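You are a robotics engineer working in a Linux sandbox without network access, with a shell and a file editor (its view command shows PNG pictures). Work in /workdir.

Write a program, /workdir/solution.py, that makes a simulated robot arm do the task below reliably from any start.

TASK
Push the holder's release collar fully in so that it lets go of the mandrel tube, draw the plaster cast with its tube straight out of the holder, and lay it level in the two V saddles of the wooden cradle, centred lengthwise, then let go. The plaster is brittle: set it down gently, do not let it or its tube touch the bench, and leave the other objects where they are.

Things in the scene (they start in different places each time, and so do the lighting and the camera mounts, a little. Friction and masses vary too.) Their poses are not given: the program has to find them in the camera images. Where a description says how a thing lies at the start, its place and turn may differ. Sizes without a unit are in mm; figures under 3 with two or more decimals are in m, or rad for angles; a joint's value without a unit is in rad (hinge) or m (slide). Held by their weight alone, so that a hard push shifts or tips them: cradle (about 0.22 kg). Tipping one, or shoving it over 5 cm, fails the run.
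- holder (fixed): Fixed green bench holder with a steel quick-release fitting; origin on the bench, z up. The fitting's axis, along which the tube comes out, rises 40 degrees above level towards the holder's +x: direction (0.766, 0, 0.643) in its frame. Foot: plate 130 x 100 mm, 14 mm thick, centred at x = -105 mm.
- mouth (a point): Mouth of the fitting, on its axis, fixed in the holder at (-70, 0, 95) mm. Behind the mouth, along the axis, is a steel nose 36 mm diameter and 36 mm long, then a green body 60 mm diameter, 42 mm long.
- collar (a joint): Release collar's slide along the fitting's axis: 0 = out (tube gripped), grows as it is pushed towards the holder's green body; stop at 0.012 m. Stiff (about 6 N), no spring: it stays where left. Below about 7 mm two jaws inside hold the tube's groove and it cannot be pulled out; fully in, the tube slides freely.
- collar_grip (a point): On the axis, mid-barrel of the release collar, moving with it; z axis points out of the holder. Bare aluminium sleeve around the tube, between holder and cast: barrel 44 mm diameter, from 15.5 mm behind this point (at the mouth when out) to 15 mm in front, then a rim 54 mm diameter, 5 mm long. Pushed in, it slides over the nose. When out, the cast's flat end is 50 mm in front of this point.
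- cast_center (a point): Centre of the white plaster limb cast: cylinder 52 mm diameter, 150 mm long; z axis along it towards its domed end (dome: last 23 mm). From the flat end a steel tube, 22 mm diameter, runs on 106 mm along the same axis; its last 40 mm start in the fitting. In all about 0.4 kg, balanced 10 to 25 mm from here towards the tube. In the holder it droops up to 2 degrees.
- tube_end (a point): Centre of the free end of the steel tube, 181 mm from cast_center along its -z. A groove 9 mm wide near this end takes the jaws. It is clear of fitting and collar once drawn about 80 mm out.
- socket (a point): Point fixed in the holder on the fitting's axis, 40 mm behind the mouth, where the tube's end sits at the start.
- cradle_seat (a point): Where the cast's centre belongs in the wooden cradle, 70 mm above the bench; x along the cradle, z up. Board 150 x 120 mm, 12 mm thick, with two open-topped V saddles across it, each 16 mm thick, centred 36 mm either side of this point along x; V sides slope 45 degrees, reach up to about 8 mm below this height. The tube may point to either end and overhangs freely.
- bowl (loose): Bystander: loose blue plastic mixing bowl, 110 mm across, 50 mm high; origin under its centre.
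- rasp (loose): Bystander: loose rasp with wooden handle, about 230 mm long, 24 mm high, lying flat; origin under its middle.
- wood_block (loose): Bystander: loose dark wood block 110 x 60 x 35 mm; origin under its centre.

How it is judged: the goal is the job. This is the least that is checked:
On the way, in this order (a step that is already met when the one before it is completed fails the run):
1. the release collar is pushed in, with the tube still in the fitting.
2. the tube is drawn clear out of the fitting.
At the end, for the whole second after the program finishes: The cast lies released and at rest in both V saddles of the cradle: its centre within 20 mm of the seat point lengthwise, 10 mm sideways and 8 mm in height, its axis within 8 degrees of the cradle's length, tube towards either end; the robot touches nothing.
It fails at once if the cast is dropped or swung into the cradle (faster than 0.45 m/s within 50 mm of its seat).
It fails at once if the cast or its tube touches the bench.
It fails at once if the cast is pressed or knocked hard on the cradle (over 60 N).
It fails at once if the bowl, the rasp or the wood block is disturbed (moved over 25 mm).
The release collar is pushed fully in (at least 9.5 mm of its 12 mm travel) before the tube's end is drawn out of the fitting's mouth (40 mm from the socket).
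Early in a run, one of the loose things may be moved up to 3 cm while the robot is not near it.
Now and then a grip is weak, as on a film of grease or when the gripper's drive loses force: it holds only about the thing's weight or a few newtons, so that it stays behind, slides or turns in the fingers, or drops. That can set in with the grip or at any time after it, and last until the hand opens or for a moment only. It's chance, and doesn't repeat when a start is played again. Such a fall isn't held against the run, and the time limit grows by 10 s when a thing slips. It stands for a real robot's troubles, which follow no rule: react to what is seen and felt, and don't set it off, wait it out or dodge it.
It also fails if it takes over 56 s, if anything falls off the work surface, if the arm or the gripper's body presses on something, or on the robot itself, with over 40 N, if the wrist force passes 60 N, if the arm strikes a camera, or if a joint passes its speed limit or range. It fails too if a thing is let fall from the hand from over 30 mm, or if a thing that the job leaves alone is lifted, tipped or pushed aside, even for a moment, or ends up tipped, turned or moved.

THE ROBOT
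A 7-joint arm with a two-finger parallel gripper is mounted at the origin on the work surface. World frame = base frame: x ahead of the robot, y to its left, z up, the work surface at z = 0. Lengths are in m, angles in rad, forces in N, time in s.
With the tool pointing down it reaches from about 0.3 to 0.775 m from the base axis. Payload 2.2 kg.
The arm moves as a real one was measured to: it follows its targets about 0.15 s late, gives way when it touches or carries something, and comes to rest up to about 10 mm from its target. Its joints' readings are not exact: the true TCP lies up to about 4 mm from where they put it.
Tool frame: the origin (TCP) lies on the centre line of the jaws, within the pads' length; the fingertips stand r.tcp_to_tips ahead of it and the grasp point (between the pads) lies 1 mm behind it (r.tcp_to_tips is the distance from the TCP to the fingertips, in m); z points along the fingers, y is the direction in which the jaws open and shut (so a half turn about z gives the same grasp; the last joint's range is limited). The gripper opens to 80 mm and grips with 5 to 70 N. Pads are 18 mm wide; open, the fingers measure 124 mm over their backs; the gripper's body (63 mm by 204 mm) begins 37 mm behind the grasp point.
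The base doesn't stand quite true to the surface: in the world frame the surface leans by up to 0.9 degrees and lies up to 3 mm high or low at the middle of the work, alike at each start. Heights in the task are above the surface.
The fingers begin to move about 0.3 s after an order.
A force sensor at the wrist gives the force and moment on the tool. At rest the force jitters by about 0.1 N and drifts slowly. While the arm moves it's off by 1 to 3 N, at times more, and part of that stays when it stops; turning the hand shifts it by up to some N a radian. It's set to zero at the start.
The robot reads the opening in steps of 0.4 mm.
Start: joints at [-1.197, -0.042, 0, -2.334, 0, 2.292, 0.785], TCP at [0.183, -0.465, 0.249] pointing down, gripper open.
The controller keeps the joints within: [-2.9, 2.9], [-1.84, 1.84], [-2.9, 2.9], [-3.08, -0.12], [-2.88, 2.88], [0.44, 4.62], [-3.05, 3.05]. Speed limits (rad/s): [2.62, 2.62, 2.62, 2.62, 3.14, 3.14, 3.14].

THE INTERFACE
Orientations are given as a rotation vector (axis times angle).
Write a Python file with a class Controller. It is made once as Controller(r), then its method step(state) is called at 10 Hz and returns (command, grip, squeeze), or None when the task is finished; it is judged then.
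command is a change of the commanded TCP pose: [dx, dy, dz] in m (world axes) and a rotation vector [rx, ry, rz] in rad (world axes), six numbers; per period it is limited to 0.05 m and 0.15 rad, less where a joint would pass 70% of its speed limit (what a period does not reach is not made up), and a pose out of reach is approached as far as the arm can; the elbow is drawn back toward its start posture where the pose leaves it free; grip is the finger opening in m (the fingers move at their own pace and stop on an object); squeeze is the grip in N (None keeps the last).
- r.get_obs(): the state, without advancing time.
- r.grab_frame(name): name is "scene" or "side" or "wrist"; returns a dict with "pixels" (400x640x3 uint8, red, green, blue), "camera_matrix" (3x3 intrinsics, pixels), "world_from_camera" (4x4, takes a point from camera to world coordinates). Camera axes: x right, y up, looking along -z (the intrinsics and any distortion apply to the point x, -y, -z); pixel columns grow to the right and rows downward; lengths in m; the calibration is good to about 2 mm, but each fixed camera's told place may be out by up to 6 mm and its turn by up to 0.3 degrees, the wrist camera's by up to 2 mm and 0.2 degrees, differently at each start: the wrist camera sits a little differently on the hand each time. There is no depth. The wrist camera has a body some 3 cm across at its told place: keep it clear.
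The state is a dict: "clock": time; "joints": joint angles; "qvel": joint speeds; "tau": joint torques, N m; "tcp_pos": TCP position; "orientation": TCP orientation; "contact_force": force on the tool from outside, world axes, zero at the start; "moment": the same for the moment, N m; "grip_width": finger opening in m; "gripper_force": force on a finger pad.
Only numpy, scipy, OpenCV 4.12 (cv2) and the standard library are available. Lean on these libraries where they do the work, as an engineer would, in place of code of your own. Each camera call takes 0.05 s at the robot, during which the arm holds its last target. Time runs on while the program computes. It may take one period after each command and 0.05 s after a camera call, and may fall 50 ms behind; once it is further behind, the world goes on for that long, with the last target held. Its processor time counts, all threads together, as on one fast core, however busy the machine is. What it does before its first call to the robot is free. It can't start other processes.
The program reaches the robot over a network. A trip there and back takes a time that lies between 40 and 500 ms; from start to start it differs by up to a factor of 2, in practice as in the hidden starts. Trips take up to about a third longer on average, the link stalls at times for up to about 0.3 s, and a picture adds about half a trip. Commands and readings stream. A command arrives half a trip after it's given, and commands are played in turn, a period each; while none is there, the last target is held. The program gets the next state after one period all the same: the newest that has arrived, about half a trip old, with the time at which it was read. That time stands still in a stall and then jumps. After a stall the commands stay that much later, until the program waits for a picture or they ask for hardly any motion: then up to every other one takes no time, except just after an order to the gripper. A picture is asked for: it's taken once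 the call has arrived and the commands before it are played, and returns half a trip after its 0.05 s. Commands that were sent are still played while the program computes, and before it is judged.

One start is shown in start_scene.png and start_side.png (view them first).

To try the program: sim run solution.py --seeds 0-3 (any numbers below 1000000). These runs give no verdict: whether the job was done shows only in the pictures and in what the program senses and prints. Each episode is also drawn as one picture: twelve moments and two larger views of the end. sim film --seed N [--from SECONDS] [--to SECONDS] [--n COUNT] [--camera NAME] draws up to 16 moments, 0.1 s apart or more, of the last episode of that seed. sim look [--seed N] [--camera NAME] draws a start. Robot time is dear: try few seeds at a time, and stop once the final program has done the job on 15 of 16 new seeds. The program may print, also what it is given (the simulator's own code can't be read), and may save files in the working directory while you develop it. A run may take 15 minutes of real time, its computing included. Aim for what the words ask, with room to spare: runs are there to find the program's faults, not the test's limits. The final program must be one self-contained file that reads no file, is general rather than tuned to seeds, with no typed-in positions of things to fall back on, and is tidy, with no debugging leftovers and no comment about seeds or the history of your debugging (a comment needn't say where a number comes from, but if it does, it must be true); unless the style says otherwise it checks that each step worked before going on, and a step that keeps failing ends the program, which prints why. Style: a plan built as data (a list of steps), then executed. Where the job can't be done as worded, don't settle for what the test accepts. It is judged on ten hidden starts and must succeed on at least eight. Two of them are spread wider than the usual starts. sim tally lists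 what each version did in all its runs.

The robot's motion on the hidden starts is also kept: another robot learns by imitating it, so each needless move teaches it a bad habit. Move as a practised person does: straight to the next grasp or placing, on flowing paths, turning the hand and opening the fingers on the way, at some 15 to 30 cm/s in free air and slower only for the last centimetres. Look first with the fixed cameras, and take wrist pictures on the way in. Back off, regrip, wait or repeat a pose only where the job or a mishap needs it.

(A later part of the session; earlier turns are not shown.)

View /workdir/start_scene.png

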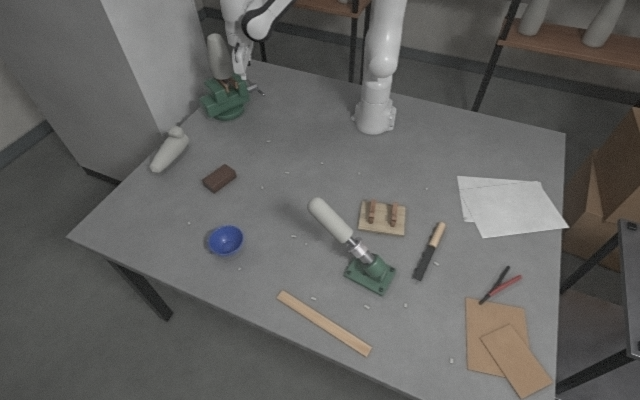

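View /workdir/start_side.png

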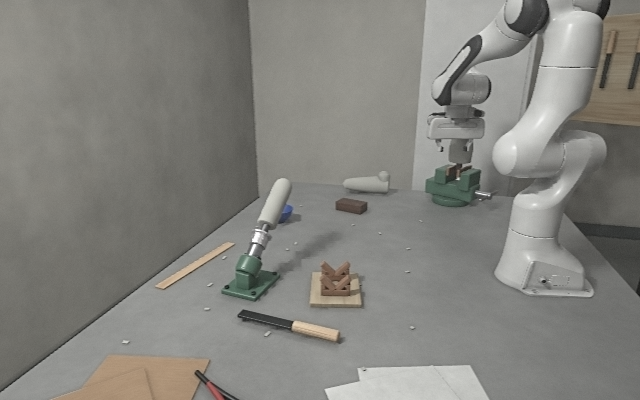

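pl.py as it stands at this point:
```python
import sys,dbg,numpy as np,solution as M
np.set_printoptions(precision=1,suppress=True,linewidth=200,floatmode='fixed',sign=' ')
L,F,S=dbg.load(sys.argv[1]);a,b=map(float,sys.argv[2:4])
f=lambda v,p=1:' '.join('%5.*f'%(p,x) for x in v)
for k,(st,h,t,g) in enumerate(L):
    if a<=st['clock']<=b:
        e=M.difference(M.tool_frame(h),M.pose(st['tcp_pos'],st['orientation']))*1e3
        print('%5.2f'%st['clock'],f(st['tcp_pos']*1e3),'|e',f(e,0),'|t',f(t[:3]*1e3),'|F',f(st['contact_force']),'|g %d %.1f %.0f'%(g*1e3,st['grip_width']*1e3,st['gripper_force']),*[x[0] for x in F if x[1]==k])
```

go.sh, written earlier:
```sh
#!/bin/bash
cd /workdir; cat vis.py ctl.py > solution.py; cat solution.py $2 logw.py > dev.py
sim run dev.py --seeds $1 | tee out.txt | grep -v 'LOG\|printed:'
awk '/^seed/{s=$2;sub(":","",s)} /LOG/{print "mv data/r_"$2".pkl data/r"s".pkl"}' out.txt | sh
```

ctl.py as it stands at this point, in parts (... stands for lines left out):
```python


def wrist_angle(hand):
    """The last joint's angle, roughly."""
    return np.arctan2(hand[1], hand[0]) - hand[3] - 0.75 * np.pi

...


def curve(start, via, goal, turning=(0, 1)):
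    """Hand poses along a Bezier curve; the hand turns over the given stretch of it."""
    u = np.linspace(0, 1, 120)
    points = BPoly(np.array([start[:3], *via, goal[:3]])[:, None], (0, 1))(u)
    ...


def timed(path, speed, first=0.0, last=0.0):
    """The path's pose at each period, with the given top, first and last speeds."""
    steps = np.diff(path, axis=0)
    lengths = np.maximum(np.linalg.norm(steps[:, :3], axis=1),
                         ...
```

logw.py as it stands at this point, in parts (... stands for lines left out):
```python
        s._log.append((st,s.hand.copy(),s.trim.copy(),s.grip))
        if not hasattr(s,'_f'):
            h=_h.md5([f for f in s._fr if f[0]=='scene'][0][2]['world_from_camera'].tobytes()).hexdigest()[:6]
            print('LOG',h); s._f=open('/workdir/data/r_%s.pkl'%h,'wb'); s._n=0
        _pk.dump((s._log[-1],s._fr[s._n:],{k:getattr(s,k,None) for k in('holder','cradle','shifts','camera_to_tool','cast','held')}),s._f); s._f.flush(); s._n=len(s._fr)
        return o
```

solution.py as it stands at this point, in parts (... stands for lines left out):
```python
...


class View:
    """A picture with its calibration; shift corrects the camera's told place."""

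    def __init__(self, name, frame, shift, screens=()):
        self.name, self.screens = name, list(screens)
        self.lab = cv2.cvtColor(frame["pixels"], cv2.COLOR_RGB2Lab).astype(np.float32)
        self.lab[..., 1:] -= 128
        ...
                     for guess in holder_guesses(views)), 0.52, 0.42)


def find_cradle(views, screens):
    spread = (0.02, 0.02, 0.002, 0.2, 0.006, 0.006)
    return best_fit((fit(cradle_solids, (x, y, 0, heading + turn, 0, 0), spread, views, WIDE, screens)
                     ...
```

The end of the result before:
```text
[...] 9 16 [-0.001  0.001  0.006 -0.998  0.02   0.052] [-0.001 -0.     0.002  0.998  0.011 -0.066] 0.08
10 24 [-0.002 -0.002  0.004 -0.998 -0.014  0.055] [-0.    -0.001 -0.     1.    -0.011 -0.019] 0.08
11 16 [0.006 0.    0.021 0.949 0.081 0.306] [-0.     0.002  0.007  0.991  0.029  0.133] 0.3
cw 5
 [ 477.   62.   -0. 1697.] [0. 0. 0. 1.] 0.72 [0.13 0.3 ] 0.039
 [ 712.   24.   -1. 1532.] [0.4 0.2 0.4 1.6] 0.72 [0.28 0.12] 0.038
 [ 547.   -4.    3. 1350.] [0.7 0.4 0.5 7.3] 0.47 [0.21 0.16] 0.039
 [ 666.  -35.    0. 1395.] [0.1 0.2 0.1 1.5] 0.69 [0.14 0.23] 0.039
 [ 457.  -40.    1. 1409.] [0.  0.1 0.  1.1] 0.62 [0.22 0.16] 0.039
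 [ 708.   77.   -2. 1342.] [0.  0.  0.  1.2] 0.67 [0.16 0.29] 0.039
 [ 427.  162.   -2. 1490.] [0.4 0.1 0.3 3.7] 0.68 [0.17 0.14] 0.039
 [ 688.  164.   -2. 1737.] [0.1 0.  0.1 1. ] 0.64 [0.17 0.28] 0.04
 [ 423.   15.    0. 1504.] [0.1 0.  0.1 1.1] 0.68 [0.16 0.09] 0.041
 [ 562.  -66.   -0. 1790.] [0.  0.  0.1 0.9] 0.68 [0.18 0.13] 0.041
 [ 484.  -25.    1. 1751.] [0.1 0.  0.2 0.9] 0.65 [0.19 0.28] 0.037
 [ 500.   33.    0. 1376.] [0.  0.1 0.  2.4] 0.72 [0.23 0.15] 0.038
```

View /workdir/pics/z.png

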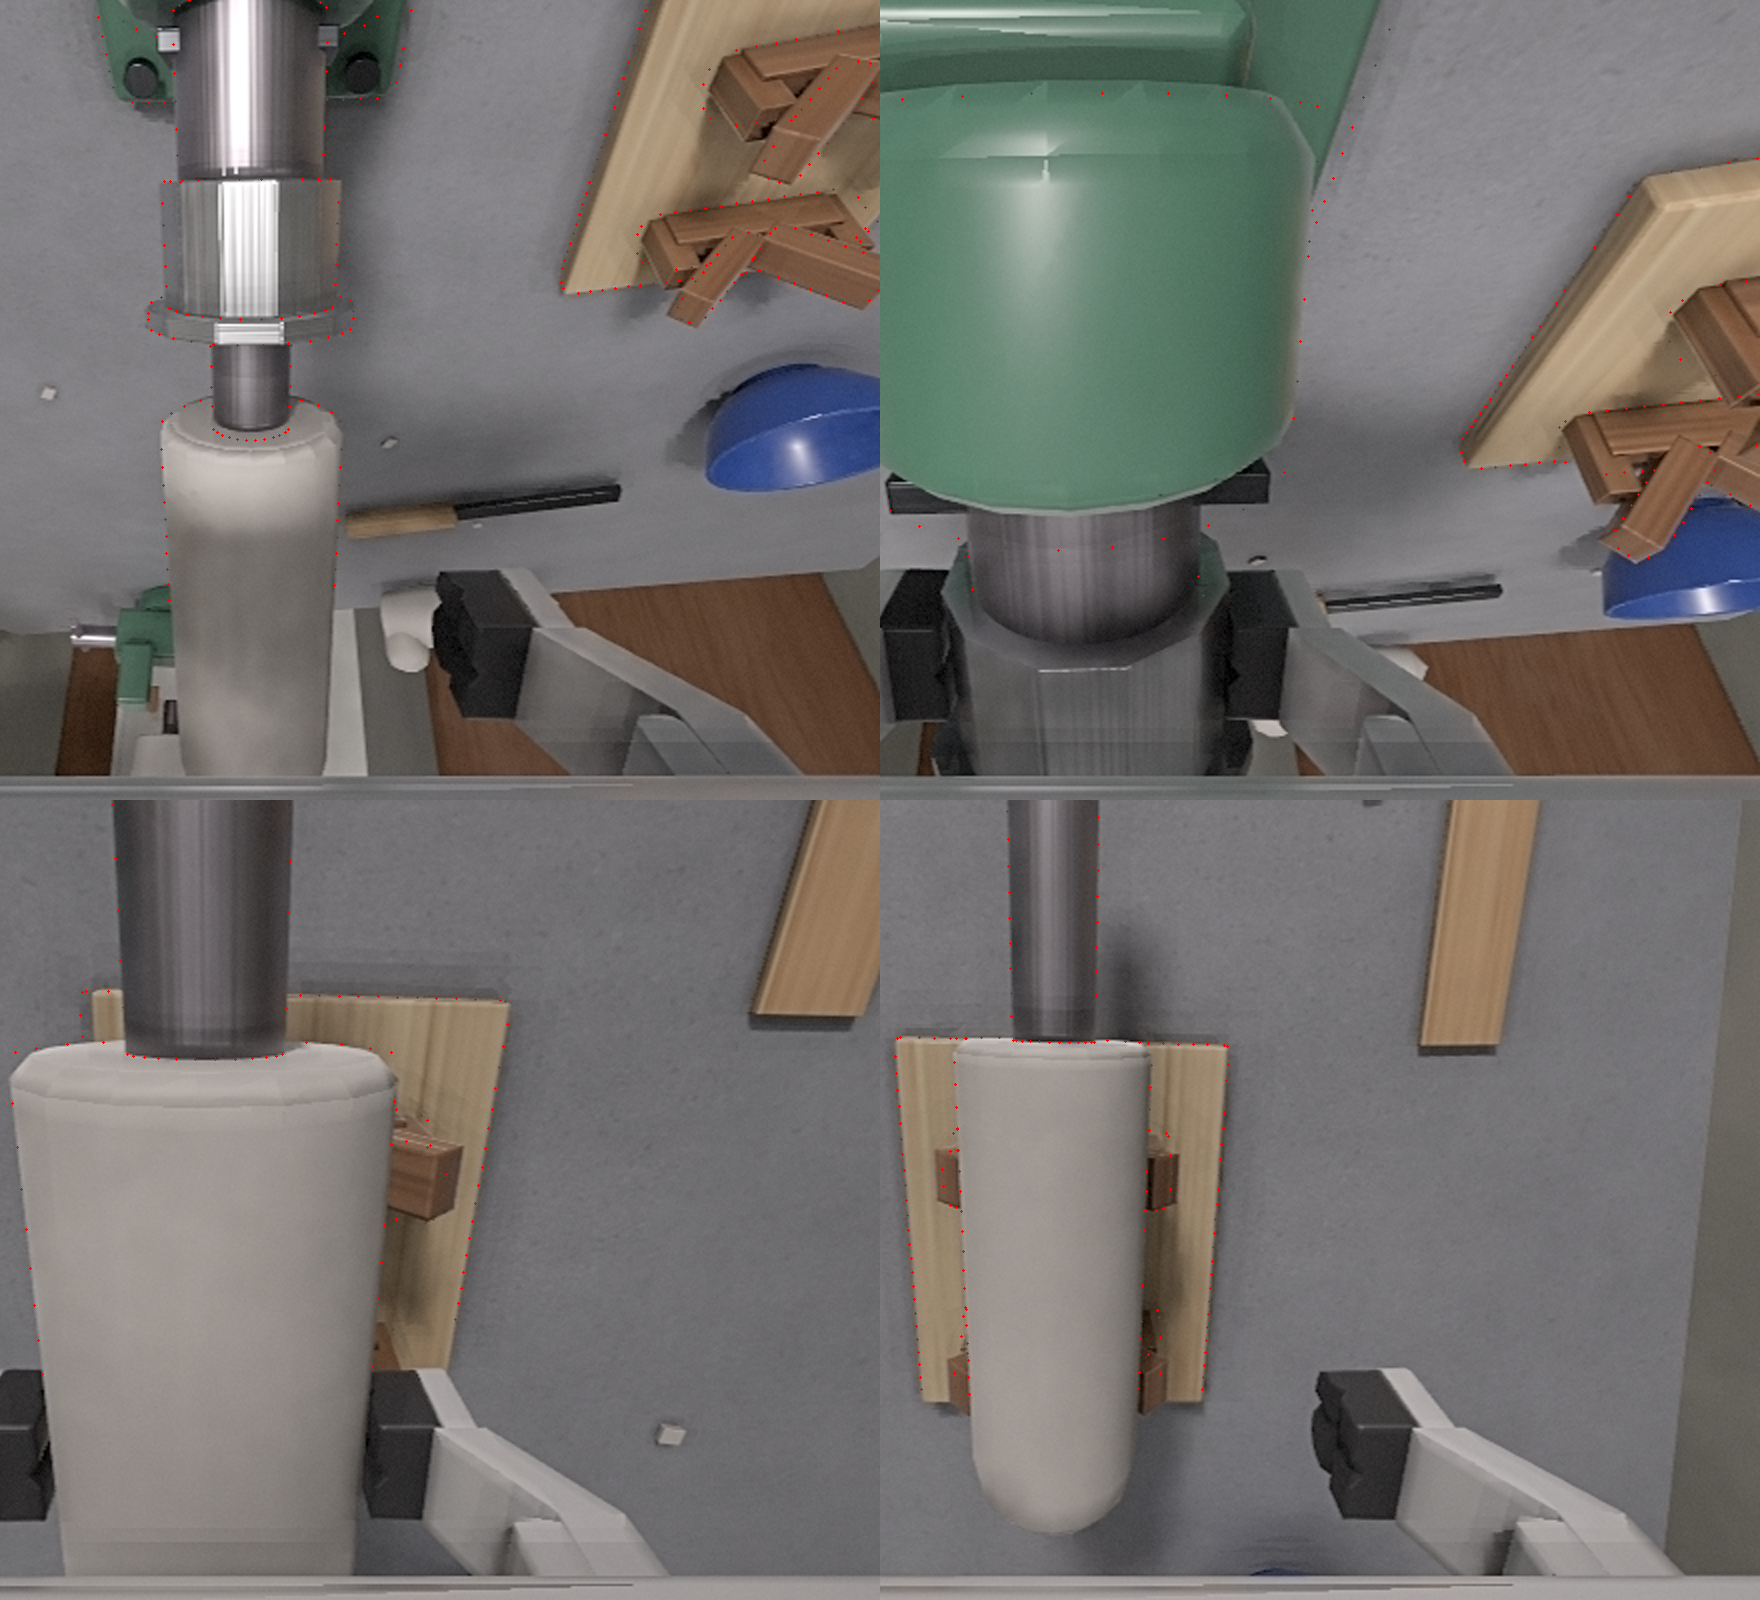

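```bash
cd /workdir; python3 - <<'E'
s=open('vis.py').read()
s=s.replace("plane = np.arange(0.1, 0.9, 0.01), np.arange(-0.6, 0.6, 0.01)","plane = near[:2, None] + np.arange(-0.36, 0.36, 0.01)").replace("np.arange(0.015, 0.26, 0.01)","np.arange(0.015, 0.14, 0.01)")
s=s.replace("""    labels, _ = ndimage.label(ndimage.binary_opening(pale.reshape(grid.shape[:3]), np.ones((2, 2, 2))))
""","""    bulk = ndimage.binary_opening(pale.reshape(grid.shape[:3]), np.ones((2, 2, 2)))
    labels, _ = ndimage.label(bulk)
""")
s=s.replace("return best_fit(fits(), 0.58, 0.45)","return best_fit(fits(), 0.55, 0.40)")
open('vis.py','w').write(s)
E
cat > ctl.py <<'E'


# ---------------------------------------------------------------- hand poses and paths
# A hand pose is (x, y, z, heading, pitch). Heading and pitch are those of a bar held across
# the fingers and pointing away from the wrist camera; the jaws always close level.

PERIOD = 0.1
ACCELERATION = 0.6               # braking is half as hard
TURN_RADIUS = 0.22               # path length that one radian of turning counts for
WRIST_LIMIT = 2.9
BAR_TO_TOOL = np.diag([-1.0, 1, -1, 1])


def tool_frame(hand):
    return bar_frame(hand) @ BAR_TO_TOOL


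def wrist_angle(hand):
    """The last joint's angle, roughly."""
    return np.arctan2(hand[1], hand[0]) - hand[3] - 0.75 * np.pi


def hand_pose(tool):
    """The hand pose of a tool frame, its heading wound so that the last joint is within a turn."""
    hand = np.r_[tool[:3, 3], bearing(-tool[:3, 0])]
    hand[3] += 2 * np.pi * round(wrist_angle(hand) / (2 * np.pi))
    return hand


def grasp_pose(frame, point):
    """Hand across a frame's x axis, with the camera on the -x side if the last joint allows."""
    usual, turned = (hand_pose(frame @ pose(point, (0, 0, a)) @ BAR_TO_TOOL) for a in (0, np.pi))
    return usual if abs(wrist_angle(usual)) < WRIST_LIMIT else turned


def moved(hand, offset):
    return hand + np.r_[offset, 0, 0]


def curve(start, via, goal, turning=(0, 1)):
    """Hand poses along a Bezier curve; the hand turns over the given stretch of it."""
    u = np.linspace(0, 1, 120)
    points = BPoly(np.array([start[:3], *via, goal[:3]])[:, None], (0, 1))(u)
    share = np.interp(u, turning, (0, 1))[:, None]
    return np.c_[points, start[3:] + share ** 2 * (3 - 2 * share) * (goal - start)[3:]]


def timed(path, speed, first, last):
    """The path's pose at each period, with the given top, first and last speeds."""
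    steps = np.diff(path, axis=0)
    lengths = np.maximum(np.linalg.norm(steps[:, :3], axis=1),
                         np.linalg.norm(steps[:, 3:], axis=1) * TURN_RADIUS) + 1e-9
    s = np.cumsum(lengths) - lengths / 2
    ramp = np.minimum(first ** 2 + 2 * ACCELERATION * s,
                      last ** 2 + ACCELERATION * (lengths.sum() - s))
    times = np.r_[0, np.cumsum(lengths / np.minimum(np.sqrt(ramp), speed))]
    ticks = np.linspace(0, times[-1], max(round(times[-1] / PERIOD), 1) + 1)[1:]
    return np.transpose([np.interp(ticks, times, column) for column in path.T])


def holder_gap(casts, holder):
    """The least distance between the unlocked fitting and the cast in any of the given frames."""
    along = np.linspace(-TUBE_END + 0.005, 0.05, 24)
    into_mouth = np.linalg.inv(mouth_frame(holder))
    points = np.array([apply(into_mouth @ c, np.outer(along, (1, 0, 0))) for c in casts])
    axial = points[..., 0] - np.clip(points[..., 0], -0.09, 0.024)
    radial = np.maximum(np.linalg.norm(points[..., 1:], axis=-1) - 0.030, 0)
    return (np.hypot(axial, radial) - np.where(along < -0.075, 0.011, CAST_RADIUS)).min()


# ---------------------------------------------------------------- the arm

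OPEN = 0.080
SQUEEZE = 45.0
BUMP_FORCE = 16.0
JOINT_DRAG = np.array([0.004, 0.011, 0.004, 0.011, 0.012, 0.022, 0.010])    # lag from friction


class Setback(Exception):
    """A step did not work; remedy overrides the one that the step names."""

    def __init__(self, why, remedy=None):
        super().__init__(why)
        self.remedy = remedy


class Arm:
    """Makes the real hand follow self.hand. Its generators yield once per period."""

    def __init__(self, r, state):
        self.r = r
        self.sense(state)
        self.hand, self.target, self.grip = hand_pose(self.tool), self.tool, OPEN
        self.trail = [(state["clock"], self.hand)]
        self.drag, self.trim = np.zeros(7), np.zeros(6)
        self.free = True         # touching nothing fixed, so that errors may be trimmed away
        self.shifts = {name: np.zeros(3) for name in EDGE_NOISE}
        self.camera_to_tool = np.linalg.inv(r.grab_frame("wrist")["world_from_camera"]) @ self.tool

    def sense(self, state):
        self.state = state
        self.tool = pose(state["tcp_pos"], state["orientation"])
        self.position = self.tool[:3, 3]
        self.force = np.array(state["contact_force"])
        self.width = state["grip_width"]
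        frames = joint_frames(state["joints"])
        axes, origins = frames[:, :3, 2], frames[:, :3, 3]
        self.jacobian = np.c_[np.cross(axes, self.position - origins), axes].T
        self.velocity = self.jacobian[:3] @ state["qvel"]

    def command(self):
        """The change of target: the wanted pose, led by the joints' drag and by the trim."""
        self.trail.append((self.state["clock"], self.hand))
        if self.free:
            self.update_trim()
        lead = self.jacobian @ self.drag + self.trim
        target = pose(rotvec=lead[3:]) @ tool_frame(self.hand)
        target[:3, 3] = self.hand[:3] + lead[:3]
        change, self.target = difference(target, self.target), target
        return change, self.grip, SQUEEZE

    def update_trim(self):
        """At low speed, integrate how far the hand is off the stretch of path it should be on."""
        times, hands = map(np.array, zip(*self.trail[-10:]))
        moments = self.state["clock"] - np.linspace(0.15, 0.55, 41)
        recent = np.transpose([np.interp(moments, times, column) for column in hands.T])
        if np.linalg.norm((recent[0] - recent[-1]) * (1, 1, 1, TURN_RADIUS, TURN_RADIUS)) > 0.06:
            self.trim *= 0.9
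            return
        nearest = recent[np.linalg.norm(recent[:, :3] - self.position, axis=1).argmin()]
        limit = np.repeat((0.012, 0.04), 3)
        error = np.clip(difference(tool_frame(nearest), self.tool), -limit / 2, limit / 2)
        self.trim = np.clip(self.trim + 0.2 * error, -limit, limit)

    def advance(self, hand):
        turns = np.linalg.pinv(self.jacobian) @ difference(tool_frame(hand), tool_frame(self.hand))
        self.drag = np.clip(self.drag + 2 * turns, -JOINT_DRAG, JOINT_DRAG)
        self.hand = hand

    def follow(self, path, speed, first=0.0, last=0.0, limit=BUMP_FORCE):
        """Run along the path; on meeting something, go back a little along it."""
        before, begun = self.force, len(self.trail) - 1
        for hand in timed(path, speed, first, last):
            self.advance(hand)
            yield
            if np.linalg.norm(self.force - before) > limit:
                for _, earlier in self.trail[max(begun, len(self.trail) - 7):-1][::-1]:
                    self.advance(earlier)
                    yield
                raise Setback("the hand met resistance")

    def shift(self, offset, speed, **options):
        yield from self.follow(curve(self.hand, [], moved(self.hand, offset)), speed, **options)

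    def ease(self, direction):
        """Stop pressing along a direction."""
        self.hand = moved(self.hand, direction * ((self.position - self.hand[:3]) @ direction))

    def until(self, condition, complaint):
        for _ in range(20):
            if condition():
                return
            yield
        raise Setback(complaint)

    def arrive(self, within):
        yield from self.until(lambda: np.linalg.norm(self.hand[:3] - self.position) < within,
                              "the hand did not reach its place")

    def holds(self, diameter):
        return abs(self.width - diameter) < 0.006

    def close(self, diameter):
        self.grip = 0.0
        yield from self.until(lambda: self.width < diameter + 0.014, "the fingers did not close")
        self.free = False
        yield from self.until(lambda: self.holds(diameter) and self.state["gripper_force"] > 0.5,
                              "the fingers found nothing of the right size")

    def open(self):
        self.grip, wide = OPEN, min(self.width + 0.008, OPEN - 0.003)
        yield from self.until(lambda: self.width > wide, "the fingers did not open")
        self.free = True

    def look(self, name):
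        """A view that also knows where the tool was, and what the robot hides."""
        frame = self.r.grab_frame(name)
        self.sense(self.r.get_obs())
        if name == "wrist":
            tool, screens = frame["world_from_camera"] @ self.camera_to_tool, []
        else:
            tool, screens = self.tool, arm_solids(self.state["joints"], self.tool)
        self.trail.append((self.state["clock"] - PERIOD, self.hand))
        return View(name, frame, self.shifts[name], screens + hand_solids(tool, self.width), tool)

    def look_fixed(self):
        return [self.look(name) for name in FIXED_CAMERAS]


# ---------------------------------------------------------------- the steps

COLLAR_WIDTH = 0.044
CAST_WIDTH = 2 * CAST_RADIUS
COLLAR_GRASP = (0.013, 0, 0.001)     # in the mouth's frame
CAST_GRASP = (-0.014, 0, 0)          # in the cast's frame: near its balance, between the saddles
DRAW = 0.095
SAG = 0.004                          # how far the arm gives under the cast's weight
HOVER = 0.035


class Job:
    """What is known of the scene, and the steps, as generators that yield once per period."""

    def __init__(self, arm):
        self.arm = arm
        self.first_views = None
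        self.holder = self.cradle = None     # parameters of their models
        self.cast = None                     # the cast's frame when last known
        self.held = None                     # the same in the tool's frame
        self.way_round = 0.0                 # the cast's turn in the cradle: 0 or pi
        self.pushed = 0.0

    def survey(self):
        self.arm.shifts.update((name, np.zeros(3)) for name in FIXED_CAMERAS)
        self.first_views = self.arm.look_fixed()
        holder = find_holder(self.first_views)
        if holder is None:
            raise Setback("no holder with a cast in sight")
        self.holder, self.cast = holder.params, mounted_cast(holder.params)
        yield

    def reach_collar(self):
        """Arc over the cast and down to the collar, correcting by a wrist picture on the way."""
        arm = self.arm
        goal = grasp_pose(mouth_frame(self.holder), COLLAR_GRASP)
        via = [np.r_[(arm.hand[:2] + goal[:2]) / 2, 0.35], np.r_[goal[:2], 0.38]]
        yield from arm.follow(curve(arm.hand, via, moved(goal, 0.07 * UP), (0.03, 0.95)),
                              0.3, last=0.08)
        arm.grip = COLLAR_WIDTH + 0.026
        wrist = arm.look("wrist")
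        spread = (0.01, 0.01, 0.005, 0.03, 0.006, 0.006, 1e-4, 0.01)
        near = fit(loaded_holder_solids, self.holder, spread, [wrist], (0.015, 0.008, 0.004))
        found = fit(loaded_holder_solids, near.params, spread, self.first_views + [wrist],
                    (0.014, 0.005, 0.002), slack=MOUNT_SLACK)
        if near.support < 0.35 or found.support < 0.4:
            raise Setback("the wrist camera does not see the holder where it was found")
        self.holder, self.cast = found.params, mounted_cast(found.params)
        arm.shifts.update(zip(FIXED_CAMERAS, found.shifts))
        goal = grasp_pose(mouth_frame(self.holder), COLLAR_GRASP)
        yield from arm.follow(curve(arm.hand, [goal[:3] + 0.04 * UP], goal), 0.15, first=0.08)
        yield from arm.arrive(0.02)

    def hop_to(self, goal):
        """Move along the fitting's axis with open fingers, arching a little off it."""
        arm = self.arm
        way = goal[:3] - arm.hand[:3]
        arch = 0.13 * np.linalg.norm(way) * mouth_frame(self.holder)[:3, 2]
        via = [arm.hand[:3] + share * way + arch for share in (0.2, 0.75)]
        yield from arm.follow(curve(arm.hand, via, goal), 0.2)
        yield from arm.arrive(0.015)

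    def return_to_collar(self):
        yield from self.hop_to(grasp_pose(mouth_frame(self.holder) @ pose((-0.006, 0, 0)),
                                          COLLAR_GRASP))

    def grip_collar(self):
        yield from self.arm.close(COLLAR_WIDTH)

    def push_collar(self):
        """Push until the collar has gone its travel and stands against its stop."""
        arm, axis = self.arm, mouth_frame(self.holder)[:3, 0]
        start, before = arm.position, arm.force
        for _ in range(30):
            travel, force = (start - arm.position) @ axis, (arm.force - before) @ axis
            home = self.pushed + travel > 0.0105 and force > 12 and abs(arm.velocity @ axis) < 0.01
            if home or force > 26 or travel > COLLAR_TRAVEL + 0.005:
                break
            arm.advance(moved(arm.hand, -axis * (0.003 if force < 10 else 0.0015)))
            yield
        arm.ease(axis)
        self.pushed += travel
        if not home:
            raise Setback(f"no stop felt: {1000 * travel:.0f} mm of travel, {force:.0f} N")
        self.holder[6] = COLLAR_TRAVEL

    def let_go(self):
        yield from self.arm.open()

    def reach_cast(self):
        self.cast = mounted_cast(self.holder)
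        yield from self.hop_to(grasp_pose(self.cast, CAST_GRASP))

    def grip_cast(self):
        """Close on the cast, and find the cradle while the fingers move."""
        arm = self.arm
        arm.grip = 0.0
        yield
        self.spot_cradle()
        yield from arm.close(CAST_WIDTH)
        self.held = np.linalg.inv(arm.tool) @ self.cast

    def spot_cradle(self):
        screens = holder_solids(self.holder) + cast_solids(self.cast)
        found = find_cradle(self.arm.look_fixed(), screens)
        if found is None and self.cradle is None:
            found = find_cradle(self.first_views, screens, MOUNT_SLACK)
        if found:
            self.cradle = found.params
        elif self.cradle is None:
            raise Setback("no cradle in sight")

    def check_hold(self):
        """Measure how the cast lies in the fingers. Returns the wrist view."""
        arm = self.arm
        wrist = arm.look("wrist")
        if not arm.holds(CAST_WIDTH):
            raise Setback("the cast slipped out of the fingers", "search")
        expected = wrist.tool @ self.held
        screens = holder_solids(self.holder)
        cast = locate_cast([expected], [wrist], screens, True, NARROW)
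        if cast is None:
            guesses = (wrist.tool @ pose(rotvec=(0, tilt, 0)) @ self.held @ pose((slide, 0, 0))
                       for tilt in (0, 0.3, -0.3, -0.7, 0.7)
                       for slide in (0, -0.02, -0.04, -0.06, 0.02))
            cast = locate_cast(guesses, [wrist] + arm.look_fixed(), screens, True, enough=0.3)
        self.cast = expected if cast is None else cast
        self.held = np.linalg.inv(wrist.tool) @ self.cast
        return wrist

    def holding(self, motion):
        """Run a motion for as long as the cast stays in the fingers."""
        for _ in motion:
            yield
            if not self.arm.holds(CAST_WIDTH):
                raise Setback("the cast slipped out of the fingers", "search")
            self.cast = self.arm.tool @ self.held

    def draw(self):
        """Pull along the fitting's axis, and see that the tube has come clear."""
        arm, mouth = self.arm, mouth_frame(self.holder)
        axis = mouth[:3, 0]
        arm.trim[2] += SAG
        yield from self.holding(arm.shift(DRAW * axis, 0.1, last=0.03, limit=22))
        self.check_hold()
        still_to_go = (arm.hand[:3] - (self.cast @ np.linalg.inv(self.held))[:3, 3]) @ axis
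        drawn = (self.cast[:3, 3] - mouth[:3, 3]) @ axis - CAST_START + still_to_go
        if drawn < 0.055:
            yield from arm.shift(-drawn * axis, 0.08)
            raise Setback("the cast stayed behind", "regrip")
        if drawn < DRAW - 0.01:
            yield from self.holding(arm.shift((DRAW - drawn) * axis, 0.1, last=0.03))
        arm.free = True

    def seat_pose(self, way_round):
        seat = bench_frame(self.cradle) @ pose((0, 0, SEAT_HEIGHT), (0, 0, way_round))
        return hand_pose(seat @ np.linalg.inv(self.held))

    def routes(self):
        """Paths to just above the seat: the smaller turn first, and lower arcs before higher."""
        start = self.arm.hand
        for way_round in sorted((0, np.pi), key=lambda w: abs(self.seat_pose(w)[3] - start[3])):
            goal = moved(self.seat_pose(way_round), HOVER * UP)
            if abs(wrist_angle(goal)) > WRIST_LIMIT or abs(goal[4]) > 1.0:
                continue
            for rise, height, weight in ((0.01, 0.21, 1), (0.03, 0.24, 2), (0.08, 0.28, 3)):
                via = [start[:3] + rise * UP] + weight * [np.r_[goal[:2], height]]
                yield way_round, curve(start, via, goal, (0, 0.85))

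    def carry(self):
        """Level the cast on the way to the cradle, the way round that clears the holder."""
        def room(route):
            return min(holder_gap([tool_frame(h) @ self.held for h in route[1][14::5]],
                                  self.holder), 0.02)

        route = max(self.routes(), key=room, default=None)
        if route is None or room(route) < 0.004:
            raise Setback("no clear way to the cradle within the wrist's range", "carry")
        self.way_round, path = route
        yield from self.holding(self.arm.follow(path, 0.27, first=0.03, last=0.05))

    def lower(self):
        """Line up by a wrist picture, then go down gently until the cradle takes the weight."""
        arm = self.arm
        wrist = self.check_hold()
        found = fit(cradle_solids, self.cradle, (0.006, 0.006, 0.001, 0.02, 0.002, 0.002),
                    [wrist], (0.014, 0.006, 0.003), cast_solids(self.cast))
        if found.support > 0.5:
            self.cradle = found.params
        seat = self.seat_pose(self.way_round)
        via = [seat[:3] + 0.8 * HOVER * UP, seat[:3] + 0.5 * HOVER * UP]
        path = curve(arm.hand, via, moved(seat, 0.008 * UP), (0, 0.6))
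        yield from self.holding(arm.follow(path, 0.06, first=0.05, last=0.025))
        loads = [arm.force[2]]
        while arm.hand[2] > seat[2] - 0.025:
            arm.free = arm.position[2] > seat[2] + 0.006
            arm.advance(moved(arm.hand, -0.0025 * UP))
            yield
            if arm.free:
                loads.append(arm.force[2])
            support = arm.force[2] - np.median(loads)
            if support > 10 or (support > 4.5 and arm.velocity[2] > -0.008):
                break
        else:
            arm.ease(UP)
            raise Setback("the cradle was not felt under the cast")
        arm.ease(UP)
        if arm.position[2] > seat[2] + 0.007:
            raise Setback("the cast stopped above its seat")

    def withdraw(self):
        yield from self.arm.shift(-0.06 * self.arm.tool[:3, 2], 0.15)

    def inspect(self):
        arm = self.arm
        yield from arm.arrive(0.025)
        seat = bench_frame(self.cradle) @ pose((0, 0, SEAT_HEIGHT), (0, 0, self.way_round))
        views, screens = [arm.look("wrist")], holder_solids(self.holder)
        cast = locate_cast([seat], views, screens)
        if cast is None:
            cast = locate_cast([seat], views + arm.look_fixed(), screens, enough=0.35)
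        if cast is None:
            raise Setback("the cast is not seen in the cradle")
        self.cast = cast
        off = np.linalg.inv(seat) @ cast
        askew = np.degrees(np.arccos(min(off[0, 0], 1)))
        report = f"{np.round(1000 * off[:3, 3], 1)} mm off its seat and {askew:.1f} degrees askew"
        if (np.abs(off[:3, 3]) > (0.014, 0.009, 0.007)).any() or askew > 6:
            raise Setback(f"the cast lies {report}")
        print(f"The cast is in the cradle, {report}.")

    def lift(self):
        yield from self.holding(self.arm.shift(0.07 * UP, 0.15, last=0.03))
        self.arm.free = True
        self.check_hold()

    def look_again(self):
        self.spot_cradle()
        yield

    def search(self):
        """With the hand clear of things, find a cast that got away."""
        arm = self.arm
        if arm.hand[2] < 0.17:
            yield from arm.shift((0.18 - arm.hand[2]) * UP, 0.2)
        views = arm.look_fixed()
        screens = holder_solids(self.holder) + cradle_solids(self.cradle)
        mounted = mounted_cast(self.holder)
        cast = locate_cast([mounted, *cast_guesses(views, self.cast[:3, 3])], views, screens,
                           enough=0.35)
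        if cast is None:
            yield from arm.shift(0.07 * UP, 0.2)
            raise Setback("the cast is not in sight")
        self.cast = cast
        if np.linalg.norm((cast - mounted)[:3, 3]) < 0.015:
            raise Setback("the cast is still in the holder", "regrip")

    def reach_loose_cast(self):
        arm = self.arm
        above = moved(grasp_pose(self.cast, CAST_GRASP), 0.11 * UP)
        via = [np.r_[above[:2], max(arm.hand[2], above[2] + 0.05)]] * 2
        yield from arm.follow(curve(arm.hand, via, above, (0, 0.85)), 0.3, last=0.05)
        screens = holder_solids(self.holder) + cradle_solids(self.cradle)
        guesses = (self.cast @ pose((0, rolled, 0)) for rolled in (0, 0.03, -0.03))
        cast = locate_cast(guesses, [arm.look("wrist"), arm.look("scene")], screens, enough=0.4)
        if cast is None:
            raise Setback("the cast is no longer where it was seen")
        self.cast = cast
        goal = grasp_pose(cast, CAST_GRASP)
        goal[3] += np.pi * round((above[3] - goal[3]) / np.pi)
        yield from arm.follow(curve(arm.hand, [goal[:3] + 0.08 * UP] * 2, goal, (0, 0.6)), 0.12)
        yield from arm.arrive(0.015)


# ---------------------------------------------------------------- the plan

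Step = namedtuple("Step", "action remedy")      # the remedy to follow if the action fails

LAY = [Step(Job.carry, "reseat"),
       Step(Job.lower, "reseat"),
       Step(Job.let_go, "search"),
       Step(Job.withdraw, "search"),
       Step(Job.inspect, "search")]
EXTRACT = [Step(Job.let_go, "regrip"),
           Step(Job.reach_cast, "regrip"),
           Step(Job.grip_cast, "regrip"),
           Step(Job.draw, "unlock")]
UNLOCK = [Step(Job.grip_collar, "unlock"),
          Step(Job.push_collar, "unlock")]
PLAN = [Step(Job.survey, "restart"), Step(Job.reach_collar, "restart"), *UNLOCK, *EXTRACT, *LAY]

REMEDIES = {
    "restart": PLAN,
    "unlock": [Step(Job.let_go, "unlock"), Step(Job.return_to_collar, "unlock"),
               *UNLOCK, *EXTRACT, *LAY],
    "regrip": [*EXTRACT, *LAY],
    "carry": [Step(Job.look_again, "carry"), *LAY],
    "reseat": [Step(Job.lift, "reseat"), Step(Job.look_again, "carry"), *LAY],
    "search": [Step(action, "search") for action in
               (Job.let_go, Job.search, Job.reach_loose_cast, Job.grip_cast, Job.lift)] + LAY,
}
TRIES = 4


class Controller:
    def __init__(self, r):
        self.r = r
        self.arm = self.job = None
        self.run = self.execute(PLAN)

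    def execute(self, plan):
        steps, failures = list(plan), Counter()
        while steps:
            step = steps.pop(0)
            try:
                yield from step.action(self.job)
            except Setback as setback:
                name = step.action.__name__
                failures[name] += 1
                if failures[name] == TRIES:
                    print(f"Giving up, {name} keeps failing: {setback}.")
                    return
                print(f"{name} failed at {self.arm.state['clock']:.1f} s: {setback}.")
                steps = list(REMEDIES[setback.remedy or step.remedy])

    def step(self, state):
        if self.arm is None:
            self.arm = Arm(self.r, state)
            self.job = Job(self.arm)
        self.arm.sense(state)
        try:
            next(self.run)
        except StopIteration:
            return None
        return self.arm.command()
E
python3 - <<'E'
s=open('vis.py').read()
s=s.replace('''    """A picture with its calibration; shift corrects the camera's told place."""

    def __init__(self, name, frame, shift, screens=()):
        self.name, self.screens = name, list(screens)''','''    """A picture with its calibration, corrected by shift.

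    screens are the robot's solids and tool is the tool's frame, when the picture was taken.
    """

    def __init__(self, name, frame, shift, screens=(), tool=None):
        self.name, self.screens, self.tool = name, list(screens), tool''')
a=s.index("def find_cradle");b=s.index("def locate_cast")
s=s[:a]+'''def find_cradle(views, screens, slack=None):
    spread = (0.02, 0.02, 0.003, 0.2, 0.006, 0.006)
    guesses = ((x, y, 0, heading + turn, 0, 0)
               for x, y, heading in find_plates(views, wooden, BOARD, screens)
               for turn in (0, -0.25, 0.25, np.pi / 2))
    return best_fit((fit(cradle_solids, guess, spread, views, WIDE, screens, slack)
                     for guess in guesses), 0.55, 0.40)


'''+s[b:]
open('vis.py','w').write(s)
E
cat > logw.py <<'E'


import pickle as _pk, hashlib as _h, copy as _cp
np.set_printoptions(precision=4,suppress=True,linewidth=200)
_sup=[]
_fit=fit
def fit(model,g,sp,views,*a,**k):
    f=_fit(model,g,sp,views,*a,**k); _sup.append('%s%d:%.2f'%({'l':'H','c':'C','<':'P'}[model.__name__[0]],len(views),f.support)); return f
class _R:
    def __init__(s,r,c): s.r=r; s.c=c; s.tcp_to_tips=r.tcp_to_tips
    def get_obs(s): return s.r.get_obs()
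    def grab_frame(s,n):
        f=s.r.grab_frame(n); s.c._fr.append((n,len(s.c._log),f,s.r.get_obs())); return f
_C=Controller
class Controller(_C):
    def __init__(s,r):
        s._fr=[];s._log=[]; _sup.clear(); _C.__init__(s,_R(r,s))
    def step(s,st):
        try: o=_C.step(s,st)
        except Exception:
            import traceback; print(traceback.format_exc()); o=None
        a,j=s.arm,s.job
        s._log.append((st,a.hand.copy(),a.trim.copy(),a.grip))
        if not hasattr(s,'_f'):
            h=_h.md5([f for f in s._fr if f[0]=='scene'][0][2]['world_from_camera'].tobytes()).hexdigest()[:6]
            print('LOG',h); s._f=open('/workdir/data/r_%s.pkl'%h,'wb'); s._n=0
        _pk.dump((s._log[-1],s._fr[s._n:],dict(holder=j.holder,cradle=j.cradle,cast=j.cast,held=j.held,way=j.way_round,shifts=a.shifts,camera_to_tool=a.camera_to_tool,cmd=o and o[0])),s._f); s._f.flush(); s._n=len(s._fr)
        if o is None: print(' '.join(_sup[:60]))
        return o
E
./go.sh 3; python3 pl.py 3 3 60 | tr -s ' '
```

```text
seed 3: ran (16.82 s, 0.43 s of it while the program computed)
  peaks (forces smoothed over 0.04 s; joint_speed as a share of its limit): {'wrist_N': 19.97, 'joint_speed': 0.34}
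    The cast is in the cradle, [-1.3  3.5 -0.8] mm off its seat and 0.8 degrees askew.
    H2:0.71 H1:0.73 H3:0.73 C2:0.69 P1:0.86 P1:0.86 C1:0.86 P1:0.84
seed 3 drawn, picture: /workdir/pics/film_14_3.png
1 run
 3.06 445.5 -24.6 313.1 |e 41 50 -28 -96 133 471 |t -0.1 -0.0 0.2 |F -1.7 -1.7 0.1 |g 80 80.1 0
 3.16 455.9 -7.5 306.5 |e 40 49 -38 -110 118 459 |t -0.1 -0.0 0.2 |F -1.8 0.8 -0.6 |g 80 80.1 0
 3.26 466.5 9.3 297.8 |e 37 44 -49 -112 100 415 |t -0.1 -0.0 0.2 |F 0.3 0.1 0.3 |g 80 80.1 0
 3.35 476.5 24.0 288.4 |e 32 37 -59 -99 81 345 |t -0.1 -0.0 0.2 |F -1.1 -1.3 -0.5 |g 80 80.1 0
 3.44 487.6 38.8 276.2 |e 24 27 -65 -78 67 250 |t -0.1 -0.0 0.2 |F -2.4 0.8 1.4 |g 80 80.1 0
 3.56 497.5 56.2 253.1 |e 15 12 -57 -49 46 131 |t -0.1 -0.0 0.1 |F -1.4 1.5 1.7 |g 80 80.1 0
 3.66 500.0 66.0 228.7 |e 13 3 -45 -28 21 65 |t -0.1 -0.0 0.1 |F -0.2 0.4 0.0 |g 80 80.1 0
 3.76 502.1 69.9 205.7 |e 11 -1 -32 -18 1 25 |t -0.1 -0.0 0.1 |F -0.8 0.7 -0.6 |g 80 80.1 0
 3.86 504.0 69.6 188.3 |e 10 -1 -25 -15 -11 8 |t 1.1 0.4 0.8 |F -1.3 1.0 -1.6 |g 69 80.1 0 wrist
 4.20 506.7 67.4 164.2 |e 7 1 -16 -14 -18 2 |t 2.3 0.7 0.9 |F -0.3 -0.7 -0.1 |g 69 80.1 0
 4.30 507.5 68.5 164.6 |e 7 -0 -31 -13 -15 1 |t 3.5 0.7 0.9 |F -0.8 -0.1 0.7 |g 69 80.1 0
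 4.39 508.4 68.6 161.5 |e 6 -1 -39 -13 -12 2 |t 4.6 0.7 1.0 |F -1.0 -0.6 1.5 |g 69 80.1 0
 4.50 509.4 68.5 149.4 |e 5 -0 -36 -13 -9 2 |t 5.6 0.7 1.0 |F -1.2 0.2 0.7 |g 69 79.0 0
 4.60 509.5 68.0 132.5 |e 5 0 -24 -12 -9 2 |t 6.5 0.7 0.9 |F -0.8 0.2 0.2 |g 69 71.8 0
 4.69 509.1 67.3 117.7 |e 5 1 -11 -9 -9 2 |t 7.5 0.8 0.8 |F -0.4 -0.2 -0.2 |g 69 70.3 0
 4.80 509.6 67.0 106.0 |e 5 1 0 -6 -8 1 |t 8.5 1.0 1.1 |F -1.0 -0.5 -2.3 |g 0 69.9 0
 4.90 511.4 67.2 101.3 |e 3 1 5 -2 -4 -0 |t 9.0 1.2 2.1 |F -1.4 0.0 -0.9 |g 0 69.9 0
 5.00 513.7 67.3 100.2 |e 1 1 6 3 2 -3 |t 9.1 1.4 3.3 |F -0.9 -0.5 -0.8 |g 0 69.9 0
 5.10 515.5 67.2 100.9 |e -1 1 5 9 7 -7 |t 8.9 1.5 4.4 |F -0.8 -0.9 0.0 |g 0 69.9 0
 5.19 516.9 67.1 101.5 |e -3 1 5 15 12 -9 |t 8.4 1.7 5.4 |F -0.7 -0.3 0.2 |g 0 69.6 0
 5.30 518.2 66.7 102.2 |e -4 1 4 21 16 -11 |t 7.6 2.0 6.2 |F -0.7 -0.4 -0.5 |g 0 61.6 0
 5.39 518.4 66.7 102.4 |e -4 1 4 25 17 -10 |t 7.6 2.0 6.2 |F -13.7 1.8 5.1 |g 0 52.5 7
 5.50 514.4 69.1 101.1 |e 1 1 3 22 11 -1 |t 7.6 2.0 6.2 |F -1.9 -2.7 -2.8 |g 0 43.8 45
 5.60 514.5 69.0 101.1 |e 1 3 1 23 10 -0 |t 7.6 2.0 6.2 |F -3.6 1.4 -0.4 |g 0 43.8 45
 5.70 514.5 69.1 101.2 |e 2 5 -1 23 9 1 |t 7.6 2.0 6.2 |F -5.6 -0.4 -2.8 |g 0 43.8 45
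 5.80 514.6 69.3 101.3 |e 3 7 -3 23 9 2 |t 7.6 2.0 6.2 |F -7.9 -3.2 -5.3 |g 0 43.8 45
 5.90 514.7 69.4 101.3 |e 4 9 -5 23 9 3 |t 7.6 2.0 6.2 |F -8.7 -5.4 -6.0 |g 0 43.8 45
 6.00 514.7 69.6 101.3 |e 5 11 -6 25 8 3 |t 7.6 2.0 6.2 |F -9.7 -8.0 -3.8 |g 0 43.8 45
 6.09 514.7 69.8 101.1 |e 5 13 -8 27 7 3 |t 7.6 2.0 6.2 |F -8.8 -9.3 -3.8 |g 0 43.8 45
 6.20 515.1 71.0 100.0 |e 6 14 -9 29 6 4 |t 7.6 2.0 6.2 |F -8.4 -10.1 -3.5 |g 0 43.8 45
 6.29 515.7 72.6 98.6 |e 6 15 -10 30 5 4 |t 7.6 2.0 6.2 |F -8.4 -9.3 -3.6 |g 0 43.8 45
 6.40 516.5 74.8 96.6 |e 6 15 -9 30 4 5 |t 7.6 2.0 6.2 |F -7.3 -9.3 -4.2 |g 0 43.8 45
 6.50 517.3 76.9 94.7 |e 6 15 -10 31 3 6 |t 7.6 2.0 6.2 |F -7.7 -9.9 -3.5 |g 0 43.8 45
 6.58 517.4 77.3 94.4 |e 7 17 -11 33 2 7 |t 7.6 2.0 6.2 |F -9.0 -11.3 -0.5 |g 0 43.8 45
 6.70 517.4 77.4 94.3 |e 1 2 2 34 1 8 |t 7.6 2.0 6.2 |F -11.0 -13.7 2.8 |g 80 43.8 45
 6.80 517.5 77.5 94.3 |e 1 1 2 35 -0 8 |t 7.6 2.0 6.2 |F -12.0 -15.9 5.0 |g 80 43.8 45
 6.90 517.4 77.3 94.4 |e 1 2 2 37 -1 9 |t 7.6 2.0 6.2 |F -10.6 -12.5 0.9 |g 80 43.8 45
 7.00 517.4 77.0 94.5 |e 1 2 2 35 -3 10 |t 7.6 2.0 6.2 |F -8.0 -6.1 -2.7 |g 80 43.8 45
 7.10 517.4 77.0 94.5 |e 1 2 2 34 -4 11 |t 7.6 2.0 6.2 |F -4.5 -3.0 -1.5 |g 80 44.2 4
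 7.20 522.1 81.3 96.8 |e -4 -2 -0 23 10 14 |t 7.6 2.0 6.2 |F -0.6 -0.4 -0.3 |g 80 51.4 0
 7.30 525.3 84.6 99.3 |e -7 -7 1 18 18 17 |t 6.4 0.9 5.6 |F -0.3 -0.1 0.0 |g 80 61.2 0
 7.32 525.5 84.8 99.5 |e -9 -12 10 19 19 17 |t 5.2 -0.3 5.0 |F -0.8 -0.0 0.2 |g 80 62.7 0
 7.50 525.4 84.5 100.0 |e -13 -21 22 23 19 22 |t 4.0 -1.4 4.4 |F -0.5 -0.4 0.1 |g 80 78.6 0
 7.60 525.7 83.6 100.5 |e -19 -34 36 29 17 22 |t 2.8 -2.4 3.8 |F -1.3 -0.1 -0.5 |g 80 79.8 0
 7.70 527.0 78.9 104.3 |e -26 -44 45 34 14 20 |t 1.6 -2.7 3.0 |F -0.6 0.4 -0.7 |g 80 80.1 0
 7.80 525.5 66.7 111.5 |e -30 -46 48 38 3 18 |t 0.4 -1.8 3.1 |F -1.6 -2.5 -0.2 |g 80 80.1 0
 7.90 522.1 52.9 123.0 |e -31 -45 43 38 -6 18 |t 0.3 -1.6 2.8 |F -3.6 1.5 -0.5 |g 80 80.1 1
 8.00 517.3 40.8 137.8 |e -30 -43 33 31 -11 16 |t 0.3 -1.5 2.5 |F -1.4 -0.3 0.1 |g 80 80.1 0
 8.10 512.2 27.1 153.4 |e -27 -37 20 19 -12 14 |t 0.3 -1.3 2.3 |F -0.0 -0.3 0.9 |g 80 80.1 0
 8.20 505.3 13.1 165.2 |e -22 -28 10 8 -13 13 |t -0.9 -0.8 1.6 |F -2.2 -1.5 0.4 |g 80 80.1 0
 8.29 498.8 1.6 171.7 |e -17 -18 4 1 -11 12 |t -2.1 -0.4 0.9 |F -1.7 -0.2 1.8 |g 80 80.1 0
 8.40 492.5 -8.7 175.6 |e -10 -8 0 -4 -10 12 |t -3.3 -0.1 0.3 |F -1.6 -2.1 1.0 |g 0 80.1 0
 8.50 488.3 -15.1 176.9 |e -6 -2 -1 -6 -8 10 |t -3.1 0.6 0.4 |F -0.6 -1.0 0.5 |g 0 80.1 0 scene side
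 9.10 480.9 -19.8 175.3 |e 1 3 0 -10 -2 -7 |t -3.1 0.6 0.4 |F -0.6 -0.2 -0.1 |g 0 59.3 0
 9.22 480.9 -19.8 175.3 |e 0 0 3 -10 -2 -7 |t -3.1 0.6 4.4 |F -1.4 0.0 0.2 |g 0 51.0 45
 9.32 480.9 -19.8 175.3 |e -2 -6 9 -10 -2 -7 |t -3.1 0.6 4.4 |F -1.1 -0.2 0.0 |g 0 51.0 45
 9.42 480.9 -19.8 175.5 |e -5 -14 15 -11 -2 -7 |t -3.1 0.6 4.4 |F -1.3 1.1 -2.0 |g 0 51.0 45
 9.52 480.8 -19.8 176.4 |e -8 -21 20 -11 -0 -7 |t -3.1 0.6 4.4 |F -0.2 1.6 -4.7 |g 0 51.0 45
 9.61 479.8 -22.6 178.5 |e -10 -25 25 -11 1 -7 |t -3.1 0.6 4.4 |F -1.1 1.7 -4.6 |g 0 51.0 45
 9.72 477.2 -30.6 183.5 |e -10 -24 26 -13 0 -7 |t -3.1 0.6 4.4 |F -1.3 1.1 -4.8 |g 0 51.0 45
 9.82 473.4 -40.5 190.6 |e -9 -21 25 -14 -2 -5 |t -3.1 0.6 4.4 |F -0.8 0.5 -3.7 |g 0 51.0 45
 9.92 469.4 -49.8 198.6 |e -7 -19 24 -13 -4 -1 |t -3.1 0.6 4.4 |F -0.7 0.1 -3.2 |g 0 51.0 45
10.02 465.2 -57.6 205.8 |e -6 -19 23 -11 -6 3 |t -3.1 0.6 4.4 |F -1.1 0.4 -4.9 |g 0 51.0 45
10.11 461.6 -64.3 211.5 |e -4 -17 22 -8 -9 6 |t -3.1 0.6 4.4 |F -0.8 0.6 -4.4 |g 0 51.0 45
10.21 458.5 -71.3 217.6 |e -2 -14 19 -6 -10 8 |t -3.1 0.6 4.4 |F -0.4 -0.3 -4.1 |g 0 51.0 45
10.32 455.1 -79.2 223.9 |e 2 -5 19 -4 -13 9 |t -2.0 1.4 5.2 |F -1.3 -2.0 -4.1 |g 0 51.0 45 wrist
10.58 449.4 -90.7 234.4 |e 12 7 19 -4 -13 10 |t -0.8 2.5 5.6 |F -0.6 -1.0 -4.0 |g 0 51.0 45
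10.69 449.0 -90.3 235.1 |e 26 9 31 13 -19 14 |t 0.4 3.6 5.9 |F -1.3 -0.9 -4.9 |g 0 51.0 45
10.79 452.5 -87.9 239.4 |e 43 11 36 43 -20 18 |t 1.2 4.2 5.8 |F -2.9 -0.2 -6.7 |g 0 51.0 45
10.89 461.6 -83.5 251.7 |e 60 13 30 84 -15 20 |t 1.0 4.2 5.9 |F -1.6 -0.8 -6.0 |g 0 51.0 45
10.99 473.5 -77.6 266.1 |e 74 12 18 125 -14 20 |t 0.9 3.7 5.3 |F -0.4 -0.6 -4.2 |g 0 51.0 45
11.08 486.8 -71.9 277.3 |e 87 12 8 159 -17 25 |t 0.8 3.4 4.8 |F -2.5 1.3 -5.5 |g 0 51.0 45
11.18 506.7 -67.4 287.5 |e 93 13 -2 189 -21 36 |t 0.7 3.0 4.3 |F -1.1 1.9 -4.1 |g 0 51.0 45
11.28 531.7 -64.2 292.8 |e 94 15 -10 221 -24 51 |t 0.7 2.7 3.9 |F 0.5 0.1 -3.0 |g 0 51.0 45
11.38 550.8 -62.4 291.4 |e 100 19 -14 280 -42 74 |t 0.6 2.5 3.5 |F -0.3 0.2 -3.4 |g 0 51.0 45
11.48 575.7 -57.5 288.2 |e 98 19 -23 339 -53 94 |t 0.5 2.2 3.2 |F -2.8 0.1 -5.5 |g 0 51.0 45
11.59 603.0 -51.5 286.2 |e 82 15 -45 356 -51 102 |t 0.5 2.0 2.8 |F -0.8 -0.0 -4.2 |g 0 51.0 45
11.69 628.3 -46.4 283.0 |e 60 11 -68 307 -38 89 |t 0.4 1.8 2.6 |F -0.1 0.8 -3.2 |g 0 51.0 45
11.79 651.9 -40.5 274.7 |e 37 5 -84 216 -22 62 |t 0.4 1.6 2.3 |F -2.0 0.5 -3.1 |g 0 51.0 45
11.89 669.7 -35.4 255.8 |e 20 0 -86 122 -15 31 |t 0.4 1.5 2.1 |F 3.3 0.8 -1.1 |g 0 51.0 45
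11.98 677.0 -35.6 226.8 |e 12 0 -76 59 -22 12 |t 0.3 1.3 1.9 |F 1.2 1.3 -4.6 |g 0 51.0 45
12.09 679.7 -38.3 188.9 |e 10 3 -53 23 -33 7 |t 0.3 1.2 1.7 |F -0.1 -1.5 -6.2 |g 0 51.0 45
12.19 681.9 -38.1 161.9 |e 8 3 -38 14 -33 10 |t 0.3 1.1 1.5 |F -0.9 -1.9 -5.3 |g 0 51.0 45
12.29 683.1 -36.0 143.5 |e 6 1 -29 11 -31 10 |t 0.2 1.0 1.4 |F -1.4 0.1 -4.0 |g 0 51.0 45
12.39 682.9 -34.8 129.6 |e 7 -0 -22 10 -30 9 |t 0.2 0.9 1.2 |F -0.7 1.0 -4.4 |g 0 51.0 45
12.48 682.2 -35.1 118.5 |e 7 -1 -17 11 -29 9 |t 1.4 1.0 2.4 |F -0.5 -0.7 -4.6 |g 0 51.0 45 wrist
12.79 681.2 -36.2 93.0 |e 7 0 3 11 -27 11 |t 2.6 1.2 3.6 |F -0.8 -0.5 -5.0 |g 0 51.0 45
12.89 681.7 -36.1 92.7 |e 7 0 -3 11 -25 11 |t 3.8 1.2 4.8 |F -0.3 -0.7 -4.1 |g 0 51.0 45
12.99 682.2 -36.1 92.3 |e 6 -0 -9 10 -22 11 |t 5.0 1.3 4.8 |F -0.6 -0.3 -3.9 |g 0 51.0 45
13.09 682.4 -36.2 89.6 |e 6 0 -10 8 -19 11 |t 6.2 1.3 4.9 |F -1.2 -0.4 -3.7 |g 0 51.0 45
13.19 682.8 -36.5 84.7 |e 5 0 -7 6 -16 9 |t 7.3 1.3 4.8 |F -0.8 -0.5 -4.8 |g 0 51.0 45
13.29 683.5 -36.7 79.4 |e 5 1 -5 5 -10 7 |t 8.2 1.4 4.8 |F -1.6 -1.6 -4.4 |g 0 51.0 45
13.38 684.6 -36.7 75.9 |e 4 1 -4 3 -4 5 |t 8.2 1.4 4.8 |F 0.6 -1.3 -1.8 |g 0 51.0 45
13.49 686.7 -36.7 74.3 |e 1 1 -4 2 5 1 |t 8.2 1.4 4.8 |F 0.2 -0.3 -3.7 |g 0 51.0 45
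13.59 687.8 -36.6 73.1 |e 0 0 -6 1 9 -1 |t 8.2 1.4 4.8 |F -0.4 -0.9 -4.6 |g 0 51.0 45
13.69 688.8 -36.4 71.8 |e -1 0 -7 -0 11 -1 |t 8.2 1.4 4.8 |F -2.3 -0.2 -1.3 |g 0 51.0 45
13.79 689.1 -36.4 71.6 |e -1 0 -9 -1 12 -1 |t 8.2 1.4 4.8 |F -2.4 -0.4 -0.5 |g 0 51.0 45
13.89 689.4 -36.3 71.5 |e -1 0 0 -1 12 -1 |t 8.2 1.4 4.8 |F -2.8 -0.7 0.4 |g 80 51.0 45
13.99 690.1 -36.3 71.4 |e -2 0 0 -2 14 -1 |t 8.2 1.4 4.8 |F -3.5 -0.6 2.6 |g 80 51.0 45
14.09 690.9 -36.3 71.5 |e -3 0 0 -2 16 -1 |t 8.2 1.4 4.8 |F -3.2 -0.4 0.4 |g 80 51.0 45
14.19 691.9 -36.5 72.4 |e -4 0 -1 -2 18 -1 |t 8.2 1.4 4.8 |F -1.6 -0.6 -3.6 |g 80 51.0 45
14.29 692.6 -36.4 73.0 |e -4 0 -2 -3 20 -1 |t 8.2 1.4 4.8 |F -1.1 -0.5 -4.2 |g 80 51.4 21
14.39 693.6 -36.2 74.0 |e -5 0 -3 -4 22 -1 |t 8.2 1.4 4.8 |F -1.3 -0.5 0.0 |g 80 58.2 0
14.49 695.5 -36.2 75.8 |e -7 -0 -0 -4 27 -1 |t 7.0 1.4 3.9 |F -0.3 -0.2 0.0 |g 80 67.7 0
14.57 695.8 -36.2 76.2 |e -8 -0 11 -4 27 -0 |t 5.8 1.4 3.3 |F -0.8 -0.4 -0.1 |g 80 76.0 0
14.69 695.9 -36.3 76.3 |e -9 -1 26 -5 28 -0 |t 4.6 1.4 3.2 |F -1.3 -0.5 -0.8 |g 80 79.8 0
14.79 698.1 -36.5 78.7 |e -11 -1 36 -5 33 0 |t 3.4 1.5 3.1 |F -0.6 -0.3 -0.6 |g 80 80.1 0
14.89 697.4 -36.8 83.8 |e -11 -1 40 -5 28 0 |t 2.2 1.6 3.1 |F -1.2 -0.8 -0.7 |g 80 80.1 0
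14.93 696.4 -37.0 87.2 |e -10 -1 42 -6 22 1 |t 1.0 1.7 2.9 |F -1.9 -0.9 -0.9 |g 80 80.1 0
14.93 696.4 -37.0 87.2 |e -10 -1 44 -6 22 1 |t -0.2 1.8 2.8 |F -1.9 -0.9 -0.9 |g 80 80.1 0
15.19 692.4 -38.7 122.7 |e -6 1 9 -9 5 2 |t -0.2 1.8 2.8 |F 0.1 -0.4 1.6 |g 80 80.1 0 wrist
```

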